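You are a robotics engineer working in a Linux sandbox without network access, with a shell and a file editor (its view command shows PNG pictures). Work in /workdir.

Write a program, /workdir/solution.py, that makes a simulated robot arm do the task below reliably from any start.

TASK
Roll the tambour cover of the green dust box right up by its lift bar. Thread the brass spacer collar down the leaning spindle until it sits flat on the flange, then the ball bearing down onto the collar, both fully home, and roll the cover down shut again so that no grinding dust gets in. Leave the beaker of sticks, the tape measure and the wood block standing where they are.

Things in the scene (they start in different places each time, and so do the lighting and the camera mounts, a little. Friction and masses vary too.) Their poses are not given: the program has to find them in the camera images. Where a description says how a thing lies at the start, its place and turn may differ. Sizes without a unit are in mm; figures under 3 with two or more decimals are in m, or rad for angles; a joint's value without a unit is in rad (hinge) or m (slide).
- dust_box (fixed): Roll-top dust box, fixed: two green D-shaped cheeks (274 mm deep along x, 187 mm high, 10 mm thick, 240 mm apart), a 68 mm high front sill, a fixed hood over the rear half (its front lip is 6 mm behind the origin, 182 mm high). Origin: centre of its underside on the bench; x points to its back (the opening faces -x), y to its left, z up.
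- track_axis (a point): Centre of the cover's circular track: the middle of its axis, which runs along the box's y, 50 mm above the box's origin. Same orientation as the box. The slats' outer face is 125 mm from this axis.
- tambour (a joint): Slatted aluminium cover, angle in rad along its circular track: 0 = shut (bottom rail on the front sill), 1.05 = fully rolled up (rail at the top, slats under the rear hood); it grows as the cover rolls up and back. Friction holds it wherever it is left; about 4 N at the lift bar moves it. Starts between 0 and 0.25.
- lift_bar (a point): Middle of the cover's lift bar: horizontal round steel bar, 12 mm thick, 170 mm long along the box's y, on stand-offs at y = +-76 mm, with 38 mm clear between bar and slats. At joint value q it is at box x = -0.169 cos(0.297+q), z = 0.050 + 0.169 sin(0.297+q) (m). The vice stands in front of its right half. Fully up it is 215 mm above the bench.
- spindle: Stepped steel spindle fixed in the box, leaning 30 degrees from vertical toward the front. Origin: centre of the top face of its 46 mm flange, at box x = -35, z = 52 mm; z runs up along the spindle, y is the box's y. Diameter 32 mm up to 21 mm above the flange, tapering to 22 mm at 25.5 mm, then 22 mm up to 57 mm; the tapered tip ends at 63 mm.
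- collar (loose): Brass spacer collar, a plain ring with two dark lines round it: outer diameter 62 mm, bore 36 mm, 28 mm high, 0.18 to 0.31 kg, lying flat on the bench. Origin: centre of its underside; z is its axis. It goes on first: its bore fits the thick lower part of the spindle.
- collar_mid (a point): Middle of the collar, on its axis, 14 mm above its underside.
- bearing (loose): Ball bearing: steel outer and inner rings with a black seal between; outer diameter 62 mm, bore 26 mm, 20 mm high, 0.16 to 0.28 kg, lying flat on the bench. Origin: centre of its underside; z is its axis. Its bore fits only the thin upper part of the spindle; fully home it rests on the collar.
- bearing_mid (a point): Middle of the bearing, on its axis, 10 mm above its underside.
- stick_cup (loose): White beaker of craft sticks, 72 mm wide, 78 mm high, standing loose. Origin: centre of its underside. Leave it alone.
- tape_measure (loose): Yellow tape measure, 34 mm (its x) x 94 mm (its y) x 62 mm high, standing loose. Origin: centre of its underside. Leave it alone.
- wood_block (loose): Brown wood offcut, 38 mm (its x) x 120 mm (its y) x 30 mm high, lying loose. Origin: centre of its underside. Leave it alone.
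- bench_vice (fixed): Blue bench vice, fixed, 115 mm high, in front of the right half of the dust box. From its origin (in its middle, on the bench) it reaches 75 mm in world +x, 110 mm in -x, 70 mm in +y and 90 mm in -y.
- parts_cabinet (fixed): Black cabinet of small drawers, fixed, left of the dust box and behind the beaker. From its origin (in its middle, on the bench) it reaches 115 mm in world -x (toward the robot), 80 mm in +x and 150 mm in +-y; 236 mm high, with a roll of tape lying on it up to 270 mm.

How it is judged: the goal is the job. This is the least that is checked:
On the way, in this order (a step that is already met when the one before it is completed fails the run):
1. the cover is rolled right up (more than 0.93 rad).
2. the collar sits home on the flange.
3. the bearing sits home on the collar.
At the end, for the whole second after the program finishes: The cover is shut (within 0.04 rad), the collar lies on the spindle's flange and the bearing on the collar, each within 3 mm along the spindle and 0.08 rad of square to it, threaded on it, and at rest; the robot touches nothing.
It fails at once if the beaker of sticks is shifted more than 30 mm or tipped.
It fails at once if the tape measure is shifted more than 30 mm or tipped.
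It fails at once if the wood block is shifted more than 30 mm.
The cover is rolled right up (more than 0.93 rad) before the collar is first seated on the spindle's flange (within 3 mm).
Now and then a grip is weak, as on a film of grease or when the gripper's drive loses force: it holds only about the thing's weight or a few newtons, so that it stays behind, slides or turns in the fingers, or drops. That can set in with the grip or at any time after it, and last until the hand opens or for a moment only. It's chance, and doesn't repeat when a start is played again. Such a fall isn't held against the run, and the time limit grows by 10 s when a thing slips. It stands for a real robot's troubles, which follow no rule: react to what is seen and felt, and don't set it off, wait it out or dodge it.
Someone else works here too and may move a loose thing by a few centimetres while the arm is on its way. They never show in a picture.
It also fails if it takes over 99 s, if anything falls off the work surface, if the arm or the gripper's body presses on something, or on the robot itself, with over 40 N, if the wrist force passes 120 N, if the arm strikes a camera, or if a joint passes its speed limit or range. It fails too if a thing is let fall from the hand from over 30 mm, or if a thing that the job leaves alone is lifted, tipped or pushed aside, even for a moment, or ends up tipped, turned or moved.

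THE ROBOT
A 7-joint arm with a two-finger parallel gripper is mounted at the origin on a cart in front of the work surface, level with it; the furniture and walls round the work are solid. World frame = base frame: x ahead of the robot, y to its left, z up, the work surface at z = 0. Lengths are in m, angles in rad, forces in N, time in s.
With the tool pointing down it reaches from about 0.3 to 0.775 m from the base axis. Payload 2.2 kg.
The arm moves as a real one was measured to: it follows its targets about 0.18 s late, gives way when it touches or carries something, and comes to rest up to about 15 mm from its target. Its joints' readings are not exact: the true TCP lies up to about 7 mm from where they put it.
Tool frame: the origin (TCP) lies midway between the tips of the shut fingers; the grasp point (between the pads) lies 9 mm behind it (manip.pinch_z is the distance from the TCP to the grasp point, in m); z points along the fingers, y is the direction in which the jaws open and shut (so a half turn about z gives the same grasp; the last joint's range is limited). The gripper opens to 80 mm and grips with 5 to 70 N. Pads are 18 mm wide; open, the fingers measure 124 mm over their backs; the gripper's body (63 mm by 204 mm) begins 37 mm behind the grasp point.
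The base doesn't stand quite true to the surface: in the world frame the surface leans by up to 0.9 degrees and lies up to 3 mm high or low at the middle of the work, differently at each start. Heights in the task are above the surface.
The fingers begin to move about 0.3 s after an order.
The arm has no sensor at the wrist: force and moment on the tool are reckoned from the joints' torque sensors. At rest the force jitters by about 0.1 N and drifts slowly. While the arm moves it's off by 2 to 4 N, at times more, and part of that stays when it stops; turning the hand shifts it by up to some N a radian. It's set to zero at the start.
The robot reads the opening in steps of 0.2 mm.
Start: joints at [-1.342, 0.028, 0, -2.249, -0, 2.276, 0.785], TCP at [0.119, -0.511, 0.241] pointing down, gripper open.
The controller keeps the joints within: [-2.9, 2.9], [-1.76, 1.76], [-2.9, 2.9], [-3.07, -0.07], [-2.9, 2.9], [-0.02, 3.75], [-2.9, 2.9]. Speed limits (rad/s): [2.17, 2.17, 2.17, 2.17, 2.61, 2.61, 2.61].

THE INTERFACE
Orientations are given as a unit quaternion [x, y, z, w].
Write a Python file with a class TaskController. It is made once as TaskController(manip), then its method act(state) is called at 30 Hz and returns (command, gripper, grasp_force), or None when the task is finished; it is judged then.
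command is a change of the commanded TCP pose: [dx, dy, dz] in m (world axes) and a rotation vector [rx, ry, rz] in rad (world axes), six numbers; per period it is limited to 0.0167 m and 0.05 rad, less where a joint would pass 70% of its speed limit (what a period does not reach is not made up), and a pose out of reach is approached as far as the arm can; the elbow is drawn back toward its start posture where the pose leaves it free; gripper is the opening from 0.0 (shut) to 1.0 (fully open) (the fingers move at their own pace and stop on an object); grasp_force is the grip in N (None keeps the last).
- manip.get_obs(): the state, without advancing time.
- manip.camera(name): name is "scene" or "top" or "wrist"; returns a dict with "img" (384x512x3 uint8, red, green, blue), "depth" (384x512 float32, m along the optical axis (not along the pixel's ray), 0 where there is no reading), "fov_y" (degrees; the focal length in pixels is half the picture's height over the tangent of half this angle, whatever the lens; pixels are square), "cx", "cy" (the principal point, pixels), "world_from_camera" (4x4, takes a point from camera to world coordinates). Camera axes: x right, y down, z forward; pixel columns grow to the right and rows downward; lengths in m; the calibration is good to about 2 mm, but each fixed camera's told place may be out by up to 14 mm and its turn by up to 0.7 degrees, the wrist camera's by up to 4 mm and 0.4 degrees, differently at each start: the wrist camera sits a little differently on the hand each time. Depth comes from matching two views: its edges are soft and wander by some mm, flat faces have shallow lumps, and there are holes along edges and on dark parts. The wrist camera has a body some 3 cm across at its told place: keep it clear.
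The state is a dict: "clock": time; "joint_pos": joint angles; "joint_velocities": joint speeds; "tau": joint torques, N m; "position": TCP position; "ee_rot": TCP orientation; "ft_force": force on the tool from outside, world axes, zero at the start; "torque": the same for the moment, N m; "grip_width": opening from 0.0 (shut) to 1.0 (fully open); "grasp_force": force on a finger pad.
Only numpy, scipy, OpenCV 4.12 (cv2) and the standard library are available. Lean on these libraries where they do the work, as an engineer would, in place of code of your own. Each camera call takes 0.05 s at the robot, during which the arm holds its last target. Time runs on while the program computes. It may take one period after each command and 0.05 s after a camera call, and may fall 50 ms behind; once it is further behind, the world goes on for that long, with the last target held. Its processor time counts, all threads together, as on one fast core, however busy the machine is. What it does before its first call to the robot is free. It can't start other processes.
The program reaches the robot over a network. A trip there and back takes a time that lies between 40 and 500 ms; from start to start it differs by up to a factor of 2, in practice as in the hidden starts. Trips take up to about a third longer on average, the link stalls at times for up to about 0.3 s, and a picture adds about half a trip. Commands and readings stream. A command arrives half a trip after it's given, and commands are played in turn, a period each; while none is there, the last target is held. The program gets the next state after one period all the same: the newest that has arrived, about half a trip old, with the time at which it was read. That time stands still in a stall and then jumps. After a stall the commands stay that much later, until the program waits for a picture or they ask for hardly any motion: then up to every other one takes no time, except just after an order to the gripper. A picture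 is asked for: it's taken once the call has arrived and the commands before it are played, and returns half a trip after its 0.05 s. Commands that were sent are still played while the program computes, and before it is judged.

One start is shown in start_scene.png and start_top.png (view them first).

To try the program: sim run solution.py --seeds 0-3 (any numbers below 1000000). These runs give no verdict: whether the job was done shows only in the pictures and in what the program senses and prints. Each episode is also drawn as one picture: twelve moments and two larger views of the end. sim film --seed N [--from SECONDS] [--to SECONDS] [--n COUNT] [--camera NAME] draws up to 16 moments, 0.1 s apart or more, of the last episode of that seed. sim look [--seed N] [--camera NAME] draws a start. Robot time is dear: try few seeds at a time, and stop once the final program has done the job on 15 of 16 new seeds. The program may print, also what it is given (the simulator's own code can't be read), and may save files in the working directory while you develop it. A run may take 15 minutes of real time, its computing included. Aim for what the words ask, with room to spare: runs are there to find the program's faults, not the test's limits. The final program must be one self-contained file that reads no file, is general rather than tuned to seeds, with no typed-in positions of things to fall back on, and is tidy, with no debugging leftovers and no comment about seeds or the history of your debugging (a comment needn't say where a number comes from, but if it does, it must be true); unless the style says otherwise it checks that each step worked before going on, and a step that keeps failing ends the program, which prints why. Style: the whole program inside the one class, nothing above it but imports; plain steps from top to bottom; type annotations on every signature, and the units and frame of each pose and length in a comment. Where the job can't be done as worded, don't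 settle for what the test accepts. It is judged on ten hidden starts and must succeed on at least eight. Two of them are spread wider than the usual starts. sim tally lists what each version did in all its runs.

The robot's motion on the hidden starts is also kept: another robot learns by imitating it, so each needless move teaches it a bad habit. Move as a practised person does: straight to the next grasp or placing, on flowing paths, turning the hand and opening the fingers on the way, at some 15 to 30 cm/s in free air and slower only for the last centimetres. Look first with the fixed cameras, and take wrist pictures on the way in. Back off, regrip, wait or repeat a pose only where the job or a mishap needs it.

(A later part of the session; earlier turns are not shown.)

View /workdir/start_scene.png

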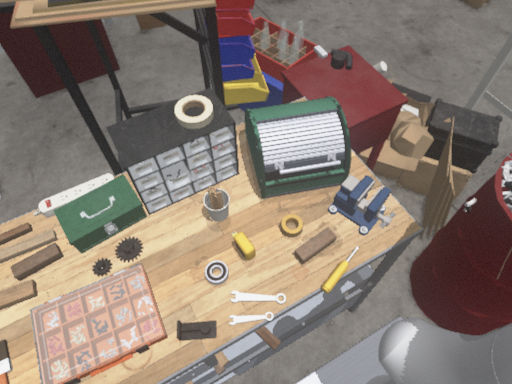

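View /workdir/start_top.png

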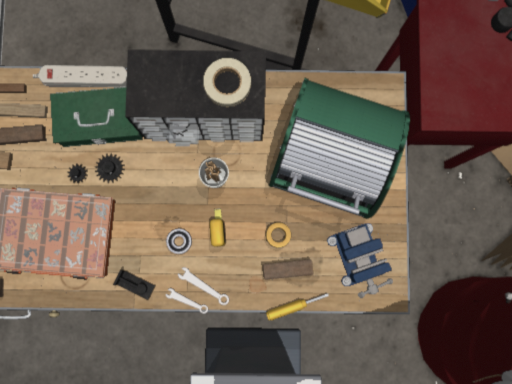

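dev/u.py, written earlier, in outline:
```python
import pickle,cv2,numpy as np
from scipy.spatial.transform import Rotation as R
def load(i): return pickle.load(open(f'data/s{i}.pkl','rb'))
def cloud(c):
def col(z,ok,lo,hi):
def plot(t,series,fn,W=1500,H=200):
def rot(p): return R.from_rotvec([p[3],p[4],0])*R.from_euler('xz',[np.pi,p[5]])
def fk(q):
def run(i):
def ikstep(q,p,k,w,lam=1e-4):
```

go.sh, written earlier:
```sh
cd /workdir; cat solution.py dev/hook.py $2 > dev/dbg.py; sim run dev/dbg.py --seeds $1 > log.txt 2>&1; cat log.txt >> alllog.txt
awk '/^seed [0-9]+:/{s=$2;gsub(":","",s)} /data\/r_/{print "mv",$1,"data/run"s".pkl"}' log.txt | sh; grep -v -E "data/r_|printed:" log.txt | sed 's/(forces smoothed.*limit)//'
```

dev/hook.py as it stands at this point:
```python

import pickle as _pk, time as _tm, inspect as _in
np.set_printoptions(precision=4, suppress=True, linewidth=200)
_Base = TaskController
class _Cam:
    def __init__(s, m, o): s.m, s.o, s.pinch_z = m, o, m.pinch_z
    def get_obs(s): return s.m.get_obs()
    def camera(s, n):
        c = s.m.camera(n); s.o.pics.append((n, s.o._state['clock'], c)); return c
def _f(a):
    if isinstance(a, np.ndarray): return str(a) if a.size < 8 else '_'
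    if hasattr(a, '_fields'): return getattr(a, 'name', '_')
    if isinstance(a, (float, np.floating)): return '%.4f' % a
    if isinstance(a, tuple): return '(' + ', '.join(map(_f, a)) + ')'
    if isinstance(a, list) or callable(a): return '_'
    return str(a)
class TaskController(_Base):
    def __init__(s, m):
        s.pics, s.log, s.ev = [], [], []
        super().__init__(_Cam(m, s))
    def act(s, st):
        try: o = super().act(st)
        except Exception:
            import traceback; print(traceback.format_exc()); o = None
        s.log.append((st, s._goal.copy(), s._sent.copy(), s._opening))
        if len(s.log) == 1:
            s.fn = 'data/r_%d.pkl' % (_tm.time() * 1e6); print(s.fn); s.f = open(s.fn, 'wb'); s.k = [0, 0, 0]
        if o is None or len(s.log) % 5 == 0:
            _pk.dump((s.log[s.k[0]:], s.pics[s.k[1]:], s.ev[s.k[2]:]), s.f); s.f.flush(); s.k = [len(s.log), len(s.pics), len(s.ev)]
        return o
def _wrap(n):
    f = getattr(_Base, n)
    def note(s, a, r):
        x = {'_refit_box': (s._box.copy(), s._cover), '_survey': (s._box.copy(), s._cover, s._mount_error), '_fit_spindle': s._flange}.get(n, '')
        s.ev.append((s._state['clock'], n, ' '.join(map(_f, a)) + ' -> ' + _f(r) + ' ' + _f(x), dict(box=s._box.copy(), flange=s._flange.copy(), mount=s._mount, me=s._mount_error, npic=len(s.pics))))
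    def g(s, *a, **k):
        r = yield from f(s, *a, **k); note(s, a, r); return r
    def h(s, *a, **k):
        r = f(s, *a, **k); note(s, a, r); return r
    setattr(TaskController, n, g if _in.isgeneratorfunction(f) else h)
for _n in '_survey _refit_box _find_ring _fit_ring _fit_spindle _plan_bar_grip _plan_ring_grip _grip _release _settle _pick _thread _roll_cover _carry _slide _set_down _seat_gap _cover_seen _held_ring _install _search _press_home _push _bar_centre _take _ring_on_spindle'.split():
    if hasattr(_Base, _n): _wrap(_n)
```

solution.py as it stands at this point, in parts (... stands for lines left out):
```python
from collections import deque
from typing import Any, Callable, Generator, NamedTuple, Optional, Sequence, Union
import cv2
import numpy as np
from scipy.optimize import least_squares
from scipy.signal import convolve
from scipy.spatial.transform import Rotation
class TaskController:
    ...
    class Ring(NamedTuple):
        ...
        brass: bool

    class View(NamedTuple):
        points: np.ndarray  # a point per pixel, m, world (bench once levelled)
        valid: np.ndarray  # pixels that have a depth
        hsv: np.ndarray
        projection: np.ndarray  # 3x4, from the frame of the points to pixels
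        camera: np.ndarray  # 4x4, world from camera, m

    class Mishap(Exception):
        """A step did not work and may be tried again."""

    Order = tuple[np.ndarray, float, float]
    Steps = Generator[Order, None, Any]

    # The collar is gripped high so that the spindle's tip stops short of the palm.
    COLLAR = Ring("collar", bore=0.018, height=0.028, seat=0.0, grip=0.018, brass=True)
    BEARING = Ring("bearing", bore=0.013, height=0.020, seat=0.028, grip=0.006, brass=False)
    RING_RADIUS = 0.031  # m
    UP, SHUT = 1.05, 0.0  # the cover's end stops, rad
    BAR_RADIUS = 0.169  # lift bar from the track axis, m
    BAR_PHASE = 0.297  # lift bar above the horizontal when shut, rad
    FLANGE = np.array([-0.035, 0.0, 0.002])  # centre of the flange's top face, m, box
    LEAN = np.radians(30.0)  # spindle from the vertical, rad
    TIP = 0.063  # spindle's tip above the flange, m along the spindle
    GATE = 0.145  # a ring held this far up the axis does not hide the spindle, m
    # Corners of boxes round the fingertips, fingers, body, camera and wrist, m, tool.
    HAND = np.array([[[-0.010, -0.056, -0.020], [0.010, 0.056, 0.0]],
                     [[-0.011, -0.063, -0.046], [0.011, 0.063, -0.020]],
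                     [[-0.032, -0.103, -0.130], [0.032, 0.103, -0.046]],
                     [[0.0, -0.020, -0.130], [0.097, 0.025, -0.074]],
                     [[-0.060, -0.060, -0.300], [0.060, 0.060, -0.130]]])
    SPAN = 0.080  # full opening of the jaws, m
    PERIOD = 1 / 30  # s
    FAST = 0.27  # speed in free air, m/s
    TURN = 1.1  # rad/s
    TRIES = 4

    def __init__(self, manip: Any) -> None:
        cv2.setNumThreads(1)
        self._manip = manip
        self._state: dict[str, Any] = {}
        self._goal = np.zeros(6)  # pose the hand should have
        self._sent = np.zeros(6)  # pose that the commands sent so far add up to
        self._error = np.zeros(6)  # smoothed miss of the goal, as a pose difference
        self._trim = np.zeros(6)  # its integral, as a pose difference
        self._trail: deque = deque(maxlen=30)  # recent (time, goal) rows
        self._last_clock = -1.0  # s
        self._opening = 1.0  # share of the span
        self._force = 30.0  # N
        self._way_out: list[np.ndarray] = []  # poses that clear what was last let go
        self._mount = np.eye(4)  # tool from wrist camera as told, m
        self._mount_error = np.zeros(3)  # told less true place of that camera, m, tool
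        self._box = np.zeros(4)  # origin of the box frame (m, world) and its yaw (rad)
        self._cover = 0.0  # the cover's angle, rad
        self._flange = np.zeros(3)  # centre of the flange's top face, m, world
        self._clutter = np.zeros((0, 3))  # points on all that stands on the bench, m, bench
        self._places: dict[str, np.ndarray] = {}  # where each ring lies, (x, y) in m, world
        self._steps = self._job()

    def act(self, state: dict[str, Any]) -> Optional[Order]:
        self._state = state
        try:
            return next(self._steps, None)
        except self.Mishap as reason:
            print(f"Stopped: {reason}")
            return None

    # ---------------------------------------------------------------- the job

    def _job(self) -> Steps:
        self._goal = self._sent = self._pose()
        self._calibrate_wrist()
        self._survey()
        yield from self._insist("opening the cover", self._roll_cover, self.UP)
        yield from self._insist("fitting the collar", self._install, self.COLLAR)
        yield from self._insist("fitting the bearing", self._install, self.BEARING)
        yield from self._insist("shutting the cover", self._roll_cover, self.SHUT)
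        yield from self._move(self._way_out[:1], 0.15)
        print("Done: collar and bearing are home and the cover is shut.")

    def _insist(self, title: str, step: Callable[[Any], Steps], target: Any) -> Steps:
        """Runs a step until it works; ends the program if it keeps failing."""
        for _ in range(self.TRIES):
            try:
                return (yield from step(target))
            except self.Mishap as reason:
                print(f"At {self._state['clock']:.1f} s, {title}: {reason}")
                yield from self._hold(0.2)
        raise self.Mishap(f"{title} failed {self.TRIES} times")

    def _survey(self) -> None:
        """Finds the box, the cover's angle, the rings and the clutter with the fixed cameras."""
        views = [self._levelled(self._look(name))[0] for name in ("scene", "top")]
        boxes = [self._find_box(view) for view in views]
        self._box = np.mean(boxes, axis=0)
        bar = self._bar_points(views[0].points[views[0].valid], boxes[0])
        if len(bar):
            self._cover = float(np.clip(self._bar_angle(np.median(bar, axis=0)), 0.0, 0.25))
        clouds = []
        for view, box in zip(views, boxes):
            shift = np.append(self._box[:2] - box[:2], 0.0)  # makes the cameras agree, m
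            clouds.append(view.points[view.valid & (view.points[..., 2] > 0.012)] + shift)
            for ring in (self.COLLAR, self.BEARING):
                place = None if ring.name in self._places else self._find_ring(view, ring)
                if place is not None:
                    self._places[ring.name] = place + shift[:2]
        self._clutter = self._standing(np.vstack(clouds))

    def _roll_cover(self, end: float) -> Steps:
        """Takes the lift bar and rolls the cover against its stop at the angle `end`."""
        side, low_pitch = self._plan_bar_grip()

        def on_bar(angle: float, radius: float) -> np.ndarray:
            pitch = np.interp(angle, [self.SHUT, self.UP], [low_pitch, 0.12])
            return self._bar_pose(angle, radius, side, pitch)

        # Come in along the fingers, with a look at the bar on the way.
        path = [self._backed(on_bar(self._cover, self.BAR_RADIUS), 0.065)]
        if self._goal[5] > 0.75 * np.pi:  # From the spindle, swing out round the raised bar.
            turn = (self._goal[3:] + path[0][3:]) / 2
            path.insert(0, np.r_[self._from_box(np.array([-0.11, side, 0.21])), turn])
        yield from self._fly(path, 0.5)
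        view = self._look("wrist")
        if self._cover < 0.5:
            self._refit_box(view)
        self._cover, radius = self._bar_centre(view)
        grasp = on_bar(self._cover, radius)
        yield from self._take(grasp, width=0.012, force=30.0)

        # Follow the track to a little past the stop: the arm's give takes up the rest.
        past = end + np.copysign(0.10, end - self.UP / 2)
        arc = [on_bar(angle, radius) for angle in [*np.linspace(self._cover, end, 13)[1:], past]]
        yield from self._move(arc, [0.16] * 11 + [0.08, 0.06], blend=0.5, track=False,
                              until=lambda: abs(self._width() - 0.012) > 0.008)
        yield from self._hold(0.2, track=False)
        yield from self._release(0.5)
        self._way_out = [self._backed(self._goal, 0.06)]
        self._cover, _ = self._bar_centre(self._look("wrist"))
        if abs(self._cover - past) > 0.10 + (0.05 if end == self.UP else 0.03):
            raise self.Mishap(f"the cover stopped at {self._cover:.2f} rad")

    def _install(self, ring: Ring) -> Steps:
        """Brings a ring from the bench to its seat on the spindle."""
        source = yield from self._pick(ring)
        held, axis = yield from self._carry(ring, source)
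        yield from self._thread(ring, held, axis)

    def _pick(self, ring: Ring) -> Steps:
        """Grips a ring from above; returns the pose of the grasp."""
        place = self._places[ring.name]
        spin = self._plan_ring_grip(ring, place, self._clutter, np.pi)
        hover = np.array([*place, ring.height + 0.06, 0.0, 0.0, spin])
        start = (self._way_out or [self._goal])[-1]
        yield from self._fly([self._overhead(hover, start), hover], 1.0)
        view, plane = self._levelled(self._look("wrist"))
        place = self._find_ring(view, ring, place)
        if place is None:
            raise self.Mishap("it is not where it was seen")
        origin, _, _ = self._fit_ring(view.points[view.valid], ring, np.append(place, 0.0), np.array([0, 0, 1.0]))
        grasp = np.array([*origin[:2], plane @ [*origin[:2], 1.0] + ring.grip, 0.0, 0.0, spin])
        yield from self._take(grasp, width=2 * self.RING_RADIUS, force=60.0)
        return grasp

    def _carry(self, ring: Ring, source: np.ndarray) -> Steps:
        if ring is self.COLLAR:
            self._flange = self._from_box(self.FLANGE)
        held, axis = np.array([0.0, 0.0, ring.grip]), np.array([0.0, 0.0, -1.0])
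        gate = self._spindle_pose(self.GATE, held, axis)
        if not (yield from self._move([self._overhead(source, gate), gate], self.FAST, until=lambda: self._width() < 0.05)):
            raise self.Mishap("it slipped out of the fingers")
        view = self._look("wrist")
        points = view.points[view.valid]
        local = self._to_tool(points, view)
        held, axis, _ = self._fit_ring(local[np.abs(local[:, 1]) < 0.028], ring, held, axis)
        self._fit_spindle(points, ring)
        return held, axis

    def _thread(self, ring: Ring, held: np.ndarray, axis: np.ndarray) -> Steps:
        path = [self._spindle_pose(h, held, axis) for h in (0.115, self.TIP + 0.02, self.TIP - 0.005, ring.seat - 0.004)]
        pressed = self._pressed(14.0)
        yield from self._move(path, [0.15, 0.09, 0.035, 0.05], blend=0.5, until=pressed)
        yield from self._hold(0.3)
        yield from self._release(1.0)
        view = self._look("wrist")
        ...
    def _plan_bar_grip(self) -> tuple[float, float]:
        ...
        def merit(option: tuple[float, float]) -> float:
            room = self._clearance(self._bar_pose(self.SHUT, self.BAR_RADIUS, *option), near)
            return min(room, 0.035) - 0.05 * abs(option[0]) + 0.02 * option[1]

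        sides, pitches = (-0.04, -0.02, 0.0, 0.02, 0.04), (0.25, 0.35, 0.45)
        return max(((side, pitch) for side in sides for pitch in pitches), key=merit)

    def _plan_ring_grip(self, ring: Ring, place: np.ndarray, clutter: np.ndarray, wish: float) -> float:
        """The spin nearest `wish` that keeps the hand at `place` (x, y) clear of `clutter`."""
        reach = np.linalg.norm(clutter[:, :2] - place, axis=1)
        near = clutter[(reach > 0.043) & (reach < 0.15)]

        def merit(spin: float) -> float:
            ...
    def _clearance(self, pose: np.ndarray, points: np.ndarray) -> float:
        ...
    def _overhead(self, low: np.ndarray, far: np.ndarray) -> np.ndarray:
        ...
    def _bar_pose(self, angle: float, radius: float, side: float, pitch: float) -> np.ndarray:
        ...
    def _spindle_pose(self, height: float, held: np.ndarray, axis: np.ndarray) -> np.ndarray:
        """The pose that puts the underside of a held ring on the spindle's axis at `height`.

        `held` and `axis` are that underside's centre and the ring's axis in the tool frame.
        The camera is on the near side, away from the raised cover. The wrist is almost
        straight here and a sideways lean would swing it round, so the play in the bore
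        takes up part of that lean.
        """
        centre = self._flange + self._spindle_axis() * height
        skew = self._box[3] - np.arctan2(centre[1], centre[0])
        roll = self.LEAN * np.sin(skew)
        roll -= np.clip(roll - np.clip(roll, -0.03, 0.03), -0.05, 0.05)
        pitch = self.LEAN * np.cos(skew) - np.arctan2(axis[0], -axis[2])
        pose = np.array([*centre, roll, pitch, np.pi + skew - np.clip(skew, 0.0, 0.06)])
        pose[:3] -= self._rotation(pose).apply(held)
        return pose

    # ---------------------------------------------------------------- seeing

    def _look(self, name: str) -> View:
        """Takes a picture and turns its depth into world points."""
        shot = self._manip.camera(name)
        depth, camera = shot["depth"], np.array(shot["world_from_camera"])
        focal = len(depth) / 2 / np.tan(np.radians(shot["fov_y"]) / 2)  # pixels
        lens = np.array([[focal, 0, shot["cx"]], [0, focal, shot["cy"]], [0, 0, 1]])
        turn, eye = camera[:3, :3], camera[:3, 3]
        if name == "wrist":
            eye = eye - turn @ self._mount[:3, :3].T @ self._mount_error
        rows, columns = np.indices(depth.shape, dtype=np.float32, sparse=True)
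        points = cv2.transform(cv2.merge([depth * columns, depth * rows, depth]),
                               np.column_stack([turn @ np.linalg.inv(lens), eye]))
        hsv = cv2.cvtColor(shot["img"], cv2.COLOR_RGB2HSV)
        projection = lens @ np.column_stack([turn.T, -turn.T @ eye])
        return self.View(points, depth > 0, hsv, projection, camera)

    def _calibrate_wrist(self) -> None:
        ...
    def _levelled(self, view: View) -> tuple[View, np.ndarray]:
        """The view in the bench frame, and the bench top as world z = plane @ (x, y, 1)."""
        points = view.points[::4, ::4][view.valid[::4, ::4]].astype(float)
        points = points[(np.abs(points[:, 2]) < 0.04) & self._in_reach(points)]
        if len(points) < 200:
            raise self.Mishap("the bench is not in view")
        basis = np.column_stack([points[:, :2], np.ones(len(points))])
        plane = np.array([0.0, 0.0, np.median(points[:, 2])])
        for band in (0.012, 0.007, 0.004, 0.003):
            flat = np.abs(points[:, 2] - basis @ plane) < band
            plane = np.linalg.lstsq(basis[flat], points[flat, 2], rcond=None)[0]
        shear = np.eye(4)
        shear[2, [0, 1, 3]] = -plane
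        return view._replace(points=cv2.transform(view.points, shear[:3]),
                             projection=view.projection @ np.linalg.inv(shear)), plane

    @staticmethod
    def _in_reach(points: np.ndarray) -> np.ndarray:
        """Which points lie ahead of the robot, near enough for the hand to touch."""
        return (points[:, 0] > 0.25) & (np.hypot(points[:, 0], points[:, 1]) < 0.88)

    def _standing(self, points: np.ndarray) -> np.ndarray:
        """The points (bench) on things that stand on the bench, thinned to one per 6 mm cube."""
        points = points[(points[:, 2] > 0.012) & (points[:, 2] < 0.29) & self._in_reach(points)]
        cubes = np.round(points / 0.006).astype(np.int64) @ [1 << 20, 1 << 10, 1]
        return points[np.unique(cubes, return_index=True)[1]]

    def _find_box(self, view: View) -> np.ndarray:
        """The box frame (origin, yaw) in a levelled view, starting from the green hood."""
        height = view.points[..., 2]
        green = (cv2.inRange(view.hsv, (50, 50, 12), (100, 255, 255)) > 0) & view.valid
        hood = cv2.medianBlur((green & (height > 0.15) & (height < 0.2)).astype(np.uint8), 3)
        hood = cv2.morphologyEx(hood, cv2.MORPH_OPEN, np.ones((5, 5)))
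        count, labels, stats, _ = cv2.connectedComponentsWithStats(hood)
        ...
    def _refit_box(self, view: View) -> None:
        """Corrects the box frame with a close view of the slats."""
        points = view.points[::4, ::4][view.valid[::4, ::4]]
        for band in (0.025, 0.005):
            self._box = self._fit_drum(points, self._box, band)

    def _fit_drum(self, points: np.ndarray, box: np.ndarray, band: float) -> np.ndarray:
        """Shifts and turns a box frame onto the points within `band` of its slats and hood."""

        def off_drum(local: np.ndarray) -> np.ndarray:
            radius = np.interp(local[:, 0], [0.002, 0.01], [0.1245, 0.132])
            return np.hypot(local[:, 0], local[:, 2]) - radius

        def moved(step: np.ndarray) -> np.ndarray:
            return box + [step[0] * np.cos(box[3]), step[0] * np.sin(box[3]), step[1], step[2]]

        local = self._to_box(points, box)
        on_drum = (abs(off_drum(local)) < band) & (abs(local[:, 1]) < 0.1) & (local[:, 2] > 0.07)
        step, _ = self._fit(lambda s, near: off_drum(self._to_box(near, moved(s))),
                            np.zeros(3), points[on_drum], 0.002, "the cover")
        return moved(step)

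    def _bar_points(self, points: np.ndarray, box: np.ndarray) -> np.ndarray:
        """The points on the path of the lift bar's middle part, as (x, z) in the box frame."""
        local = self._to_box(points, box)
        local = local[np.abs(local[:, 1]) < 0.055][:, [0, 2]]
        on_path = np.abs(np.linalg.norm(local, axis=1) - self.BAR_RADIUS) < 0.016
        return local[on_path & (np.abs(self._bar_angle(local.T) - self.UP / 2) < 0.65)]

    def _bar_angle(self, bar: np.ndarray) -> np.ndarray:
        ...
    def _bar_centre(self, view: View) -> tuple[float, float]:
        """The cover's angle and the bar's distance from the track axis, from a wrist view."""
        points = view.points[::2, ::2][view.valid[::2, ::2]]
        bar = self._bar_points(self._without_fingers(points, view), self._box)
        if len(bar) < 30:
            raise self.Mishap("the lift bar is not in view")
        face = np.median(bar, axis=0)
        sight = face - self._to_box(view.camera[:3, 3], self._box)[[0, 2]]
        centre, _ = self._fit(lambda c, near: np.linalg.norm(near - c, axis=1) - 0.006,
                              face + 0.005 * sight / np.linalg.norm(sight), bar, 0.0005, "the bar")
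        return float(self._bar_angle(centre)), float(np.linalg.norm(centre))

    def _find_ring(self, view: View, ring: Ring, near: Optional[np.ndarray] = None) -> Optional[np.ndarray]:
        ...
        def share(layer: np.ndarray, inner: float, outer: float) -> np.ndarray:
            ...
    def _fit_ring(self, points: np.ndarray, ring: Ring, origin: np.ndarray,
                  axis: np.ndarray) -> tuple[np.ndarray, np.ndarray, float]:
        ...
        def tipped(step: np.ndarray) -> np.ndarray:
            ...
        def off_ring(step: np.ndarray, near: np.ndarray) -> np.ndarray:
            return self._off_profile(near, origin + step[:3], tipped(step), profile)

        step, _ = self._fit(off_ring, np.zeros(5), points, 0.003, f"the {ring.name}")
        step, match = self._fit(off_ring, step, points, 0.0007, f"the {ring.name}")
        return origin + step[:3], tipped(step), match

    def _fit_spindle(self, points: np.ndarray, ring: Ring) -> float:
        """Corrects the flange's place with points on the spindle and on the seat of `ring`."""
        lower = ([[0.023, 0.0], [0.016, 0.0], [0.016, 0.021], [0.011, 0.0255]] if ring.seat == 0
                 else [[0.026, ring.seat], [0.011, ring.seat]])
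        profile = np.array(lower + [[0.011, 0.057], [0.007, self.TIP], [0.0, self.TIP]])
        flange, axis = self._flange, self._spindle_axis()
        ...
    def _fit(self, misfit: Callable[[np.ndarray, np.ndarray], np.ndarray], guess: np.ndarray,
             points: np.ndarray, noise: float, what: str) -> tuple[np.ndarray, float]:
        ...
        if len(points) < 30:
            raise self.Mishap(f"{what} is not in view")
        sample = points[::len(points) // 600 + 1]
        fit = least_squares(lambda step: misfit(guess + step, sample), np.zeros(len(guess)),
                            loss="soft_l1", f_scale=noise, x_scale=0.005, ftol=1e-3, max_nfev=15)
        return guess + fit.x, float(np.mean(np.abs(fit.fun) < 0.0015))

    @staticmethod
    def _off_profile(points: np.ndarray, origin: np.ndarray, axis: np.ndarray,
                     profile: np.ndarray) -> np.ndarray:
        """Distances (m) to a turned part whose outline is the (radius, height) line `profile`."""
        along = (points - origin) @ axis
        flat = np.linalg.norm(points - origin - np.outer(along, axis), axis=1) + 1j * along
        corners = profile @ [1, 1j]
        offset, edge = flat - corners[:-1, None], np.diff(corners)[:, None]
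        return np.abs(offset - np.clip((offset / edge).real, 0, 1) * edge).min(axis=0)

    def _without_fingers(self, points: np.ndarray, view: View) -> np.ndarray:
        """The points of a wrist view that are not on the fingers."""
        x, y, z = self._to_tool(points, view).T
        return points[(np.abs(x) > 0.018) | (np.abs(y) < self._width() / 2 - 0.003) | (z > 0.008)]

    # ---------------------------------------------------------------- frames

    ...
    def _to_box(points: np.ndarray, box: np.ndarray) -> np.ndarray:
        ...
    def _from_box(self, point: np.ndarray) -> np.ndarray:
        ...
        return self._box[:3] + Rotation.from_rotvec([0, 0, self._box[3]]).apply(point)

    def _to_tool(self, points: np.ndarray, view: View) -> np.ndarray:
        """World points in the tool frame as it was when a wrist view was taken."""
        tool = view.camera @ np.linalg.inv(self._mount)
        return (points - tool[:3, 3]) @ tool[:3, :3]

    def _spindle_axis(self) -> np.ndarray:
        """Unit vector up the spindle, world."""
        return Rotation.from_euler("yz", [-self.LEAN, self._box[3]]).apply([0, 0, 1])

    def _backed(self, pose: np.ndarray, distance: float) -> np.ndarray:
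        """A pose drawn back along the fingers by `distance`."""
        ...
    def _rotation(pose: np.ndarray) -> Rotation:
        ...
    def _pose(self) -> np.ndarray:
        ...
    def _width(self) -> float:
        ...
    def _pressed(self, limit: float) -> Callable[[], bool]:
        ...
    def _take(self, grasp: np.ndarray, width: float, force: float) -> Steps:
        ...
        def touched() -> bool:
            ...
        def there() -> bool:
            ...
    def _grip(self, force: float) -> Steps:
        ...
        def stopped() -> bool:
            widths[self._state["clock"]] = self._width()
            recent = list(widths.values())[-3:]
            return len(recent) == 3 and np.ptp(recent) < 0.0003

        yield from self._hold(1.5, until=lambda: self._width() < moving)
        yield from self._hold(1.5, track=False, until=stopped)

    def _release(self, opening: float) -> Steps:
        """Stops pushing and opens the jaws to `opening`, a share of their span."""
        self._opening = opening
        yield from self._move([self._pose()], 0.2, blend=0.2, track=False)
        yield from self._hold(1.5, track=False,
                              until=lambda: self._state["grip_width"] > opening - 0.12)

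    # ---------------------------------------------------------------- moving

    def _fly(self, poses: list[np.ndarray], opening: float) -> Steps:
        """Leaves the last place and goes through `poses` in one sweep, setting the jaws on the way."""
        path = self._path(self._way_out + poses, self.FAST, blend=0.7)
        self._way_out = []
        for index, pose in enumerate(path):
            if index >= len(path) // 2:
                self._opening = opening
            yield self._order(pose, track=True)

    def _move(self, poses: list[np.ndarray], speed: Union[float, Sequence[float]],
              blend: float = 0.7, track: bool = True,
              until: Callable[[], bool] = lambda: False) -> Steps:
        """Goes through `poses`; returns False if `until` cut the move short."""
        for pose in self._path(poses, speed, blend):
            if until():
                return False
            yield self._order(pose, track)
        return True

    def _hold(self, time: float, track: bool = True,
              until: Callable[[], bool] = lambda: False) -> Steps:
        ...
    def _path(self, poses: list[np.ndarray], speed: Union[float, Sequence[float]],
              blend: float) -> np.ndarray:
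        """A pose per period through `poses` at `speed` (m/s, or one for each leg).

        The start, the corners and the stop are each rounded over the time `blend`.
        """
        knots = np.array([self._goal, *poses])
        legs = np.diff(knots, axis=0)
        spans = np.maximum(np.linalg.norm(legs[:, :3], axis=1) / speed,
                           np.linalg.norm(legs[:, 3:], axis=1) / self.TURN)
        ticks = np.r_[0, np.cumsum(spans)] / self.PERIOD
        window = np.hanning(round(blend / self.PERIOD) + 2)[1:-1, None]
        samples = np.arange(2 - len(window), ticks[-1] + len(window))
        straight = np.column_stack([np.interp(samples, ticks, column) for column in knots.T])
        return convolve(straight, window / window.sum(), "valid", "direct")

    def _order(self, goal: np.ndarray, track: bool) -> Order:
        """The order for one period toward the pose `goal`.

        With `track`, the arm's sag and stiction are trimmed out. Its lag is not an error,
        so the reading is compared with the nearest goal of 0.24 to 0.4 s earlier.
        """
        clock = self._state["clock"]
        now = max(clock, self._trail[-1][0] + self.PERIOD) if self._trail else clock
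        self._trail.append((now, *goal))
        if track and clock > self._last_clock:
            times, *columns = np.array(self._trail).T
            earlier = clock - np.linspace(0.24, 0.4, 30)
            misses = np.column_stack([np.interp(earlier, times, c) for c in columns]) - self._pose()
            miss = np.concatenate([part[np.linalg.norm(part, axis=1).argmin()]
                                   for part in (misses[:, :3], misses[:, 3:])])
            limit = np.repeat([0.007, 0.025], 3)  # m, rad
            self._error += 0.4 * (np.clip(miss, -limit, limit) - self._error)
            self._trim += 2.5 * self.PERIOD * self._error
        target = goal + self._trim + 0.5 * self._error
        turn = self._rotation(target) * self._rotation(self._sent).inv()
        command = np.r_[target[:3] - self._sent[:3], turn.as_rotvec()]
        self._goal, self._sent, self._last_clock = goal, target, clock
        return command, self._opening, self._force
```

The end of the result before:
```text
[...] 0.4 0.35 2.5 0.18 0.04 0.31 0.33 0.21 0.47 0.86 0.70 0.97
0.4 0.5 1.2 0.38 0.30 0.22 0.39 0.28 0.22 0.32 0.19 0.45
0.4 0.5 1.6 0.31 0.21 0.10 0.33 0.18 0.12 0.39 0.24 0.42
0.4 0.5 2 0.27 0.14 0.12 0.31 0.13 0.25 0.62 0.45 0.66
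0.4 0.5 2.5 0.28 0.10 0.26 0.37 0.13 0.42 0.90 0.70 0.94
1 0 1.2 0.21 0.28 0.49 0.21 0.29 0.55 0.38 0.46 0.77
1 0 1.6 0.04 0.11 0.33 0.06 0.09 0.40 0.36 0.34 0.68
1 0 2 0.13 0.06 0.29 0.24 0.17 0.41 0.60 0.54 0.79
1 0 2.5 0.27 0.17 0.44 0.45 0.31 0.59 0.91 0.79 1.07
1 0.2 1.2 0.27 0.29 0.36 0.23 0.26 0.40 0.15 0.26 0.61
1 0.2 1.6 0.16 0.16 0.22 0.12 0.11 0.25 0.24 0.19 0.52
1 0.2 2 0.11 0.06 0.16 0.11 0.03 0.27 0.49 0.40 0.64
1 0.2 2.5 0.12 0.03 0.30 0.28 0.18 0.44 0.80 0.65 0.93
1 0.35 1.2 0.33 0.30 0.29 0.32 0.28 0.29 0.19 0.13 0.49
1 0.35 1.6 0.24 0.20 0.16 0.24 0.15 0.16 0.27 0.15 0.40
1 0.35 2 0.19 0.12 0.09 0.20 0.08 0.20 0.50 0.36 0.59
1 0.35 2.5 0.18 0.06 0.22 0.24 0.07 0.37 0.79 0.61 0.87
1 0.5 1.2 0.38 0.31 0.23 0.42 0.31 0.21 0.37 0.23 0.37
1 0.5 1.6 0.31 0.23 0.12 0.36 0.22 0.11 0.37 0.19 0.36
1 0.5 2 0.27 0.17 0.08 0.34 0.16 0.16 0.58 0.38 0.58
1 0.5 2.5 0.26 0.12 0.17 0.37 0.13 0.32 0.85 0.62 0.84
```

```bash
cd /workdir; cat > dev/ed.py <<'E'
import re
class Ed:
    def __init__(s): s.s=open('/workdir/solution.py').read()
    def rep(s,a,b):
        assert s.s.count(a)==1,(s.s.count(a),a); s.s=s.s.replace(a,b)
    def fn(s,name,new):
        m=re.search(r'    def %s\(.*?(?=\n    def |\n    @|\n    # ---|\Z)'%name,s.s,re.S); assert m,name
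        s.s=s.s[:m.start()]+new.strip('\n')+'\n'+s.s[m.end():]
    def save(s): open('/workdir/solution.py','w').write(s.s)
E
cat > dev/e1.py <<'E'
from ed import Ed
e=Ed()
e.rep("""    GATE = 0.145  # a ring held this far up the axis does not hide the spindle, m
""","")
e.rep("grip=0.006, brass","grip=0.007, brass")
e.rep("grip=0.018, brass","grip=0.017, brass")
e.rep("TURN = 1.1 ","TURN = 1.3 ")
e.rep("""        self._last_clock = -1.0  # s
""","""        self._last_clock = -1.0  # s
        self._stall = 0.0  # how long the readings have stood still, s
        self._backlog = 0.0  # how much later than usual commands may be played, s
""")
e.rep("""        self._steps = self._job()
""","""        self._shifts: dict[str, np.ndarray] = {}  # makes each fixed camera agree, m, world
        self._source = np.zeros(6)  # pose at which the held ring was picked up
        self._gap = 0.0  # from the ring last threaded down to its seat, m along the spindle
        self._steps = self._job()
""")
e.fn('_job','''
    def _job(self) -> Steps:
        self._goal = self._sent = self._pose()
        self._calibrate_wrist()
        self._survey()
        yield from self._insist("opening the cover", self._roll_cover, self.UP)
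        for ring in (self.COLLAR, self.BEARING):
            yield from self._insist(f"threading the {ring.name}", self._install, ring)
            yield from self._insist(f"seating the {ring.name}", self._press_home, ring)
        yield from self._insist("shutting the cover", self._roll_cover, self.SHUT)
        yield from self._move(self._way_out, 0.15)
        print("Done: the collar and the bearing are home and the cover is shut.")
''')
e.fn('_survey','''
    def _survey(self) -> None:
        """Finds the box, the cover's angle, the rings and the clutter with the fixed cameras."""
        views = {name: self._levelled(self._look(name))[0] for name in ("scene", "top")}
        boxes = {name: self._find_box(view) for name, view in views.items()}
        self._box = np.mean(list(boxes.values()), axis=0)
        clouds = {}
        for name, view in views.items():
            shift = self._shifts[name] = np.append(self._box[:2] - boxes[name][:2], 0.0)
            clouds[name] = view.points[view.valid & (view.points[..., 2] > 0.012)] + shift
            for ring in (self.COLLAR, self.BEARING):
                place = None if ring.name in self._places else self._find_ring(view, ring)
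                if place is not None:
                    self._places[ring.name] = place + shift[:2]
        self._clutter = self._standing(np.vstack(list(clouds.values())))
        bar = self._bar_points(clouds["scene"])
        if len(bar):
            self._cover = float(np.clip(self._bar_angle(np.median(bar, axis=0)), 0.0, 0.3))
''')
e.rep("def _bar_points(self, points: np.ndarray, box: np.ndarray)","def _bar_points(self, points: np.ndarray)")
e.rep("""        local = self._to_box(points, box)
        local = local[np.abs(local[:, 1]) < 0.055]""","""        local = self._to_box(points, self._box)
        local = local[np.abs(local[:, 1]) < 0.055]""")
e.rep("self._without_fingers(points, view), self._box)","self._without_fingers(points, view))")
e.fn('_roll_cover','''
    def _roll_cover(self, end: float) -> Steps:
        """Takes the lift bar and rolls the cover against its stop at the angle `end`."""
        side, low_pitch = self._plan_bar_grip()
        sense, tolerance = (1.0, 0.05) if end == self.UP else (-1.0, 0.025)

        def on_bar(angle: float, radius: float) -> np.ndarray:
            pitch = np.interp(angle, [self.SHUT, self.UP], [low_pitch, 0.12])
            return self._bar_pose(angle, radius, side, pitch)

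        # Come in along the fingers, with a look at the bar on the way.
        path = [self._backed(on_bar(self._cover, self.BAR_RADIUS), 0.065)]
        if self._goal[5] > 0.75 * np.pi:  # Coming from the spindle: swing round the raised bar.
            turn = (self._goal[3:] + path[0][3:]) / 2
            path.insert(0, np.r_[self._from_box(np.array([-0.11, side, 0.21])), turn])
        yield from self._fly(path, opening=0.5)
        view = self._look("wrist")
        if self._cover < 0.4:
            self._refit_box(view)
        self._cover, radius = self._bar_centre(view)
        yield from self._take([], on_bar(self._cover, radius), width=0.012, force=30.0)

        # Follow the track to a little past the stop: the arm's give takes up the rest.
        angles = [*np.linspace(self._cover, end, 13)[1:], end + 0.1 * sense]
        yield from self._move([on_bar(angle, radius) for angle in angles],
                              [0.16] * 10 + [0.1, 0.06, 0.06], blend=0.5, track=False,
                              until=lambda: abs(self._width() - 0.012) > 0.008)
        view = yield from self._release(0.5)
        self._way_out = [self._backed(self._goal, 0.06)]
        self._cover, _ = self._bar_centre(view)
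        if (end - self._cover) * sense > tolerance:
            raise self.Mishap(f"it stopped at {self._cover:.2f} rad")
''')
e.fn('_install','''
    def _install(self, ring: Ring) -> Steps:
        """Brings a ring from the bench onto the spindle, first undoing a try that failed."""
        if self._holding():
            yield from self._set_down(ring)
        if ring.name not in self._places:
            yield from self._search(ring)
        yield from self._pick(ring)
        yield from self._carry([self._overhead(self._source, self._gate(ring)), self._gate(ring)])
        yield from self._thread(ring)
''')
e.fn('_pick','''
    def _pick(self, ring: Ring) -> Steps:
        """Grips a ring on the bench from above, with a look at it on the way down."""
        place = self._places.pop(ring.name)
        self._clutter = self._clutter[np.linalg.norm(self._clutter[:, :2] - place, axis=1) > 0.043]
        spin = self._plan_ring_grip(ring, place, wish=np.pi)
        hover = np.array([*place, ring.height + 0.065, 0.0, 0.0, spin])
        start = (self._way_out or [self._goal])[-1]
        yield from self._fly([self._overhead(hover, start), hover], opening=1.0)

        view, plane = self._levelled(self._look("wrist"))
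        seen = self._find_ring(view, ring, place)
        if seen is None:
            raise self.Mishap("it is no longer where it was seen")
        points = self._without_fingers(view)
        origin, _, _ = self._fit_ring(points, ring, np.append(seen, 0.0), np.array([0.0, 0.0, 1.0]))
        underside = plane @ [*origin[:2], 1.0] + max(origin[2], 0.0)  # world z, m
        grasp = np.array([*origin[:2], underside + ring.grip, 0.0, 0.0, spin])

        # If it or a neighbour has been moved, line up afresh before going down.
        reach = np.linalg.norm(points[:, :2] - origin[:2], axis=1)
        neighbours = self._standing(points[(reach > 0.043) & (reach < 0.15)])
        detour = []
        if np.linalg.norm(origin[:2] - place) > 0.025 or self._clearance(grasp, neighbours) < 0.008:
            self._clutter = np.vstack([self._clutter, neighbours])
            grasp[5] = self._plan_ring_grip(ring, origin[:2], wish=spin)
            detour = [self._backed(grasp, hover[2] - grasp[2] - 0.01)]
        self._places[ring.name] = origin[:2]
        yield from self._take(detour, grasp, width=0.061, force=60.0)
        del self._places[ring.name]
        self._source = grasp
''')
e.fn('_carry','''
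    def _carry(self, poses: list[np.ndarray]) -> Steps:
        """Takes the held ring through `poses`, stopping if it is lost."""
        yield from self._move(poses, self.FAST, until=lambda: not self._holding())
        if not self._holding():
            raise self.Mishap("it slipped out of the fingers")
''')
e.fn('_thread','''
    def _thread(self, ring: Ring) -> Steps:
        """From the gate, slides the held ring down the spindle and lets go of it."""
        for _ in range(self.TRIES):
            # One picture shows both ring and spindle, so the camera's own error cancels.
            view = self._look("wrist")
            held, axis = self._held_ring(view, ring)
            self._fit_spindle(view, ring)
            heights = (0.12, self.TIP + 0.022, self.TIP - 0.006, ring.seat + 0.006, ring.seat - 0.004)
            pressed = self._pressed(14.0)
            yield from self._move([self._spindle_pose(height, held, axis) for height in heights],
                                  [0.16, 0.09, 0.035, 0.055, 0.025], blend=0.5,
                                  until=lambda: pressed() or not self._holding())
            pose = self._pose()
            underside = pose[:3] + self._rotation(pose).apply(held)
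            height = (underside - self._flange()) @ self._spindle_axis()
            if height < ring.seat + 0.015 or not self._holding():
                break
            print(f"The {ring.name} caught {height * 1000:.0f} mm above the flange; lining up again")
            yield from self._carry([self._spindle_pose(0.12, held, axis), self._gate(ring)])
        else:
            raise self.Mishap("it keeps catching on the spindle")
        view = yield from self._release(1.0)
        self._way_out = [self._spindle_pose(0.16, held, axis)]
        self._gap = self._seat_gap(view, ring)

    def _press_home(self, ring: Ring) -> Steps:
        """If the threaded ring stays short of its seat, takes it again and pushes it down."""
        if self._gap > self.HOME:
            yield from self._hold(0.3, track=False)
            self._gap = self._seat_gap(self._look("wrist"), ring)
        if self._gap > self.HOME:
            held = np.array([0.0, 0.0, ring.grip + 0.002])  # ring's underside, m, tool
            grasp = self._spindle_pose(ring.seat + self._gap, held, self.SQUARE)
            way_out = self._way_out
            try:
                yield from self._close_on(grasp, width=0.061, force=40.0)
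            finally:
                self._way_out = way_out
            yield from self._move([self._spindle_pose(ring.seat - 0.006, held, self.SQUARE)],
                                  0.03, blend=0.4, until=self._pressed(18.0))
            self._gap = self._seat_gap((yield from self._release(1.0)), ring)
        if self._gap > self.HOME:
            raise self.Mishap(f"it stands {self._gap * 1000:.0f} mm off its seat")

    def _set_down(self, ring: Ring) -> Steps:
        """Puts a badly held ring back where it came from, so that it can be taken afresh."""
        above = self._backed(self._source, 0.035)
        yield from self._carry([self._overhead(self._source, self._goal), above])
        yield from self._move([self._source], 0.05, blend=0.4, until=self._pressed(9.0))
        yield from self._release(1.0)
        self._places[ring.name] = self._source[:2]

    def _search(self, ring: Ring) -> Steps:
        """Finds a lost ring on the bench, moving the hand out of the way only if it has to."""
        self._opening = 1.0
        yield from self._hold(0.4)
        bearing = np.arctan2(self._goal[1], self._goal[0])  # direction of the hand from the base
        for swing in (None, 0.0, -np.copysign(0.5, bearing)):
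            if swing is not None:
                ahead = 0.48 * np.array([np.cos(bearing + swing), np.sin(bearing + swing)])
                rise = np.r_[self._goal[:2], max(self._goal[2], 0.18), self._goal[3:]]
                self._way_out = self._way_out or [rise]
                yield from self._fly([np.array([*ahead, 0.27, 0.0, 0.0, self._goal[5]])], opening=1.0)
            for name in ("wrist", "scene", "top"):
                place = self._find_ring(self._levelled(self._look(name))[0], ring)
                if place is not None:
                    self._places[ring.name] = place + self._shifts.get(name, np.zeros(3))[:2]
                    return
        raise self.Lost(f"the {ring.name} is not lying flat anywhere on the bench")
''')
e.rep('''        """A step did not work and may be tried again."""
''','''        """A step did not work and may be tried again."""

    class Lost(Exception):
        """A ring cannot be found, so trying again is of no use."""
''')
e.rep('''        except self.Mishap as reason:
            print(f"Stopped''','''        except (self.Mishap, self.Lost) as reason:
            print(f"Stopped''')
e.rep("""    # Corners of boxes round""","""    HOME = 0.0025  # largest measured gap under a seated ring, m along the spindle
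    SQUARE = np.array([0.0, 0.0, -1.0])  # axis of a squarely held ring, tool
    # Corners of boxes round""")
e.rep("""        self._flange = np.zeros(3)  # centre of the flange's top face, m, world
""","""        self._spindle_shift = np.zeros(3)  # spindle as seen less as the box frame has it, m, world
""")
e.rep("""    def _spindle_axis(self)""",'''    def _flange(self) -> np.ndarray:
        """Centre of the flange's top face, m, world."""
        return self._from_box(self.FLANGE) + self._spindle_shift

    def _spindle_axis(self)''')
e.rep("centre = self._flange + self","centre = self._flange() + self")
e.rep("""        return pose

    # ---------------------------------------------------------------- seeing""",'''        return pose

    def _gate(self, ring: Ring) -> np.ndarray:
        """The pose over the spindle from which the camera sees it past the held ring."""
        return self._spindle_pose(0.16, np.array([0.02, 0.0, ring.grip]), self.SQUARE)

    # ---------------------------------------------------------------- seeing''')
e.fn('_plan_ring_grip','''
    def _plan_ring_grip(self, ring: Ring, place: np.ndarray, wish: float) -> float:
        """The spin nearest `wish` that keeps the hand clear of the clutter at `place` (x, y)."""
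        reach = np.linalg.norm(self._clutter[:, :2] - place, axis=1)
        near = self._clutter[(reach > 0.043) & (reach < 0.15)]

        def merit(spin: float) -> float:
            room = self._clearance(np.array([*place, ring.grip, 0.0, 0.0, spin]), near)
            return min(room, 0.025) - 0.004 * abs(spin - wish)

        return max(np.radians(np.arange(20, 191, 10)), key=merit)
''')
e.fn('_fit_spindle','''
    def _held_ring(self, view: View, ring: Ring) -> tuple[np.ndarray, np.ndarray]:
        """The held ring's underside centre (m) and axis in the tool frame, if it is held well."""
        points = self._to_tool(self._cloud(view, 2), view)
        points = points[np.abs(points[:, 1]) < 0.028]
        held, axis, match = self._fit_ring(points, ring, np.array([0, 0, ring.grip]), self.SQUARE)
        if match < 0.7 or abs(axis[0]) > 0.12 or abs(held[0]) > 0.011 or held[2] > ring.height - 0.004:
            raise self.Mishap("it has shifted in the fingers")
        return held, axis

    def _fit_spindle(self, view: View, ring: Ring) -> None:
        """Corrects the spindle's place with a wrist view of it and of the seat of `ring`."""
        if ring is self.COLLAR:
            base = [[0.023, 0.0], [0.016, 0.0], [0.016, 0.021], [0.011, 0.0255]]
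            bands = (0.03, 0.008, 0.003)
        else:
            base, bands = [[0.026, ring.seat], [0.011, ring.seat]], (0.006, 0.003)
        profile = np.array(base + [[0.011, 0.057], [0.007, self.TIP], [0.0, self.TIP]])
        flange, axis = self._flange(), self._spindle_axis()
        points = self._cloud(view, 1)
        points = points[np.linalg.norm(points - flange - axis * 0.035, axis=1) < 0.06]
        for band in bands:
            close = self._off_profile(points, flange, axis, profile) < band
            above = (points - flange) @ axis > band - 0.012
            flange, match = self._fit(lambda f, near: self._off_profile(near, f, axis, profile),
                                      flange, points[close & above], band / 6, "the spindle")
        if match < 0.6:
            raise self.Mishap("the spindle cannot be made out")
        self._spindle_shift = flange - self._from_box(self.FLANGE)

    def _seat_gap(self, view: View, ring: Ring) -> float:
        """How far a threaded ring is from its seat (m), by the height of its top face."""
        axis = self._spindle_axis()
        points = self._without_fingers(view) - self._flange()
        along = points @ axis
        radius = np.linalg.norm(points - np.outer(along, axis), axis=1)
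        gaps = along[(radius > 0.021) & (radius < 0.027)] - ring.seat - ring.height
        if len(gaps) < 30 or not -0.008 < np.median(gaps) < self.TIP - ring.seat:
            raise self.Mishap("it is not on the spindle")
        return float(np.median(gaps))
''')
e.fn('_without_fingers','''
    @staticmethod
    def _cloud(view: View, stride: int) -> np.ndarray:
        """The points at every `stride`-th row and column of a view."""
        return view.points[::stride, ::stride][view.valid[::stride, ::stride]]

    def _without_fingers(self, view: View) -> np.ndarray:
        """The points of a wrist view that are not on the fingers."""
        points = self._cloud(view, 2)
        x, y, z = self._to_tool(points, view).T
        return points[(np.abs(x) > 0.02) | (np.abs(y) < self._width() / 2 - 0.003) | (z > 0.012)]
''')
e.rep("""        points = view.points[::2, ::2][view.valid[::2, ::2]]
        bar = self._bar_points(self._without_fingers(points, view))""","""        bar = self._bar_points(self._without_fingers(view))""")
e.rep("view.points[::4, ::4][view.valid[::4, ::4]].astype(float)","self._cloud(view, 4).astype(float)")
e.rep("""        points = view.points[::4, ::4][view.valid[::4, ::4]]
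        for band in (0.025, 0.005):
            self._box = self._fit_drum(points, self._box, band)""","""        for band in (0.025, 0.005):
            self._box = self._fit_drum(self._cloud(view, 4), self._box, band)""")
e.rep("""        return view._replace(points=cv2.transform(view.points, shear[:3]),
                             projection=view.projection @ np.linalg.inv(shear)), plane""","""        return self.View(cv2.transform(view.points, shear[:3]), view.valid, view.hsv,
                         view.projection @ np.linalg.inv(shear), shear @ view.camera), plane""")
e.rep("4x4, world from camera, m","4x4, from the camera to the frame of the points, m")
e.fn('_pressed','''
    def _holding(self) -> bool:
        """Whether the jaws are closed on a ring."""
        return self._opening == 0.0 and self._width() > 0.045

    def _pressed(self, limit: float) -> Callable[[], bool]:
        """A test of whether the push back along the fingers has grown by `limit` (N) from now."""
        back, rest = self._rotation(self._goal).apply([0, 0, -1]), self._state["ft_force"]
        pushes = deque([0.0] * 3, maxlen=3)

        def test() -> bool:
            pushes.append((self._state["ft_force"] - rest) @ back)
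            return min(pushes) > limit

        return test
''')
e.fn('_take','''
    def _take(self, detour: list[np.ndarray], grasp: np.ndarray, width: float, force: float) -> Steps:
        """Moves in to the pose `grasp`, by way of `detour`, and grips a thing `width` thick."""
        opening, pressed = self._opening, self._pressed(15.0)

        def touched() -> bool:
            return pressed() or self._state["grasp_force"] > 4.0

        def miss() -> float:
            return float(np.linalg.norm(self._state["position"] - grasp[:3]))

        path = detour + [self._backed(grasp, 0.04), self._backed(grasp, 0.012), grasp]
        yield from self._move(path, [0.15] * (len(path) - 2) + [0.09, 0.05], blend=0.5, until=touched)
        yield from self._hold(1.2, until=lambda: touched() or miss() < 0.004)
        trouble = "the fingers met something on the way in"
        if miss() < 0.007:
            yield from self._grip(force)
            if abs(self._width() - width) < 0.004:
                return
            trouble = f"the jaws closed to {self._width() * 1000:.0f} mm"
        yield from self._release(opening)
        self._way_out = [self._backed(self._goal, 0.05)]
        raise self.Mishap(trouble)
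''')
e.rep("""            way_out = self._way_out
            try:
                yield from self._close_on(grasp, width=0.061, force=40.0)
            finally:
                self._way_out = way_out
""","""            yield from self._move([grasp], 0.05)
            yield from self._grip(40.0)
""")
e.fn('_release','''
    def _release(self, opening: float) -> Steps:
        """Stops pushing and opens the jaws to `opening`, a share of their span.

        Returns a wrist view, taken in the time the fingers need to start moving.
        """
        loose = min(self._width() + 0.006, opening * self.SPAN - 0.002)  # m
        self._opening = opening
        path = self._path([self._pose()], 0.2, blend=0.2)
        lift = np.clip(0.6 * self._trim[:3], -0.007, 0.007)  # trim that bore the load, m
        for pose in path:
            self._trim[:3] -= lift / len(path)
            yield self._order(pose, track=False)
        view = self._look("wrist")
        yield from self._hold(1.5, track=False, until=lambda: self._width() > loose)
        return view
''')
e.rep("""self._width() / 2 - 0.003) | (z > 0.012)]""","""self._width() / 2 - 0.003) | (z > 0.012)]""")
e.rep("""        x, y, z = self._to_tool(points, view).T
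        return points[(np.abs(x) > 0.02) | (np.abs(y) < self._width() / 2 - 0.003) | (z > 0.012)]""","""        x, _, z = self._to_tool(points, view).T
        return points[(np.abs(x) > 0.016) | (z > 0.012)]""")
e.rep('''        """Goes through `poses`; returns False if `until` cut the move short."""
        for pose in self._path(poses, speed, blend):
            if until():
                return False
            yield self._order(pose, track)
        return True''','''        """Goes through `poses` at `speed` (m/s), or until `until` is met."""
        for pose in self._path(poses, speed, blend):
            if until():
                return
            yield self._order(pose, track)''')
e.rep("""        spans = np.maximum(np.linalg.norm(legs[:, :3], axis=1) / speed,""","""        swing = np.diff(np.arctan2(knots[:, 1], knots[:, 0]))  # about the base, rad
        legs[:, 5] = np.maximum(np.abs(legs[:, 5]), np.abs(legs[:, 5] + swing))
        spans = np.maximum(np.linalg.norm(legs[:, :3], axis=1) / speed,""")
e.rep("""        shot = self._manip.camera(name)
""","""        shot = self._manip.camera(name)
        self._backlog = 0.0  # The picture waited for all commands to be played.
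""")
e.fn('_order','''
    def _order(self, goal: np.ndarray, track: bool) -> Order:
        """The order for one period toward the pose `goal`.

        With `track`, the arm's sag and stiction are trimmed out. Its lag is not an error, so
        the reading is compared with the nearest goal of 0.24 to 0.4 s earlier. After a stall
        of the link that span is longer and the trim slower.
        """
        clock = self._state["clock"]
        self._stall = self._stall + self.PERIOD if clock == self._last_clock else 0.0
        self._backlog = max(self._backlog, self._stall)
        now = max(clock, self._trail[-1][0] + self.PERIOD) if self._trail else clock
        self._trail.append((now, *goal))
        if track and not self._stall:
            times, *columns = np.array(self._trail).T
            earlier = clock - np.linspace(0.24, 0.4 + self._backlog, 60)
            misses = np.column_stack([np.interp(earlier, times, c) for c in columns]) - self._pose()
            miss = np.concatenate([part[np.linalg.norm(part, axis=1).argmin()]
                                   for part in (misses[:, :3], misses[:, 3:])])
            limit = np.repeat([0.01, 0.03], 3)  # m, rad
            self._error += 0.6 * (np.clip(miss, -limit, limit) - self._error)
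            self._trim += self._error * self.PERIOD / (0.5 + 1.5 * self._backlog)
        target = goal + self._trim + 0.3 * self._error
        turn = self._rotation(target) * self._rotation(self._sent).inv()
        command = np.r_[target[:3] - self._sent[:3], turn.as_rotvec()]
        self._goal, self._sent, self._last_clock = goal, target, clock
        return command, self._opening, self._force
''')
e.save()
E
cd dev; python3 e1.py; cd ..; sed -i "s/'_fit_spindle': s._flange}/'_fit_spindle': s._spindle_shift}/; s/flange=s._flange.copy()/flange=s._flange()/" dev/hook.py
cat > dev/sum.py <<'E'
import sys; sys.path.insert(0,'dev')
from u import *
a,b=map(int,sys.argv[1].split('-'))
for sd in range(a,b+1):
    log,pics,ev=run(sd);g=lambda k:np.array([l[0][k] for l in log]);t=g('clock');F=g('grasp_force');W=g('grip_width')*80;op=np.array([l[3] for l in log])
    bx=ev[-1][3]['box'];print('== seed',sd,'T %.1f'%t[-1],'box',bx,'skew %.2f'%(bx[3]-np.arctan2(bx[1],bx[0])),'q5 %.2f q7 %.2f'%(np.abs(g('joint_pos')[:,4]).max(),g('joint_pos')[:,6].min()))
    r=lambda n:[e[2].split('->')[1].strip().replace('None ','') for e in ev if e[1]==n]
    print('  bar',*r('_bar_centre'),'gap',*r('_seat_gap'),'spin',*r('_plan_ring_grip'));print('  held',*r('_held_ring'),'\n  sp',*r('_fit_spindle'),end='')
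    for e in ev:
        if e[1]=='_fit_spindle':
            x=e[3];A=(R.from_euler('z',x['box'][3])*R.from_euler('y',-np.pi/6)).as_matrix();L=(g('position')-x['flange'])@A;G=(np.array([l[1][:3] for l in log])-x['flange'])@A
            k=np.where((t>e[0])&(L[:,2]<(.043 if 'collar' in e[2] else .068)))[0]
            if len(k): print(' miss',np.round((L-G)[k[0],:2]*1000,1),end='')
    print()
    shut=np.array([op[max(0,i-30):i+1].max()==0 for i in range(len(t))]);weak=shut&(F<20)&(W>5)
    if weak.any(): print('  WEAK',t[weak][[0,-1]],F[weak].min())
    opn=np.array([op[max(0,i-22):i+1].min()>0 for i in range(len(t))]);k=opn&(F>.5)
    if k.any(): print('  TOUCH',np.unique(t[k].round(0)),F[k].max())
E
bash dev/go.sh 2-5; python3 dev/sum.py 2-5
```

```text
seed 2: ran (45.11 s)
  peaks : {'wrist_N': 17.73, 'joint_speed': 0.49}; upsets: ['collar was moved 19 mm at 10.7 s']
    Done: the collar and the bearing are home and the cover is shut.
seed 3: ran (42.08 s)
  peaks : {'wrist_N': 18.75, 'joint_speed': 0.57}; upsets: ['collar was moved 25 mm at 9.6 s']
    Done: the collar and the bearing are home and the cover is shut.
seed 4: ran (49.99 s, 0.05 s of it while the program computed)
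  peaks : {'wrist_N': 22.2, 'joint_speed': 0.48}
    At 42.3 s, shutting the cover: it stopped at 0.06 rad
    Done: the collar and the bearing are home and the cover is shut.
seed 5: ran (48.03 s)
  peaks : {'wrist_N': 23.1, 'joint_speed': 0.51}
    At 40.5 s, shutting the cover: it stopped at 0.06 rad
    Done: the collar and the bearing are home and the cover is shut.
seed 2 drawn, picture: /workdir/pics/film_20_2.png
seed 3 drawn, picture: /workdir/pics/film_20_3.png
seed 4 drawn, picture: /workdir/pics/film_20_4.png
seed 5 drawn, picture: /workdir/pics/film_20_5.png
4 run
== seed 2 T 43.7 box [ 0.7049 -0.1762  0.0542 -0.2861] skew -0.04 q5 0.17 q7 -2.43
  bar (0.1340, 0.1691) (1.0401, 0.1666) (1.0422, 0.1669) (-0.0161, 0.1702) gap 0.0005 0.0000 spin 3.3161 2.4435 0.6981 1.5708
  held ([ 0.0037 -0.      0.019 ], [ 0.0305  0.0003 -0.9995]) ([0.0031 0.0003 0.0069], [-0.0134 -0.023  -0.9996]) 
  sp [-0.0015 -0.0065 -0.0013] [-0.0022 -0.0059 -0.0015] miss [-0.1 -0.2] miss [ 0.1 -0.3]
== seed 3 T 40.7 box [ 0.6957 -0.1879  0.0539 -0.173 ] skew 0.09 q5 0.21 q7 -2.59
  bar (0.0001, 0.1690) (1.0283, 0.1676) (1.0288, 0.1681) (-0.0258, 0.1696) gap -0.0000 -0.0003 spin 2.4435 2.2689 2.6180 1.2217
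  held ([0.0027 0.0005 0.0183], [ 0.0281 -0.0167 -0.9995]) ([-0.0001  0.0002  0.0084], [-0.0034 -0.026  -0.9997]) 
  sp [ 0.0007  0.0005 -0.001 ] [-0.      0.0014 -0.0012] miss [-0.3 -0.6] miss [0.4 0.2]
== seed 4 T 48.6 box [ 0.7236 -0.1709  0.0581 -0.3128] skew -0.08 q5 0.19 q7 -2.40
  bar (0.1429, 0.1695) (1.0455, 0.1665) (1.0498, 0.1673) (0.0555, 0.1730) (-0.0074, 0.1694) (0.0007, 0.1695) gap 0.0006 0.0006 spin 3.3161 2.6180 2.7925 0.8727
  held ([ 0.004  -0.      0.0207], [-0.0061  0.0048 -1.    ]) ([-0.0027  0.0001  0.0079], [ 0.0105 -0.0126 -0.9999]) 
  sp [ 0.0005 -0.0014  0.    ] [-0.0003 -0.0011 -0.0005] miss [-0.2 -0.1] miss [ 0.5 -0. ]
== seed 5 T 46.6 box [ 0.719  -0.1584  0.053  -0.2375] skew -0.02 q5 0.22 q7 -2.35
  bar (0.0043, 0.1691) (1.0482, 0.1670) (1.0485, 0.1674) (0.0587, 0.1721) (-0.0110, 0.1692) (-0.0049, 0.1697) gap 0.0009 0.0004 spin 2.0944 0.8727 2.9671 1.5708
  held ([-0.0004  0.0005  0.019 ], [-0.0226 -0.0172 -0.9996]) ([-0.0002  0.0003  0.0086], [ 0.0019 -0.0187 -0.9998]) 
  sp [ 0.0013  0.0012 -0.0004] [ 0.0004  0.001  -0.0009] miss [-0.3 -0.1] miss [-0.2 -0. ]
```

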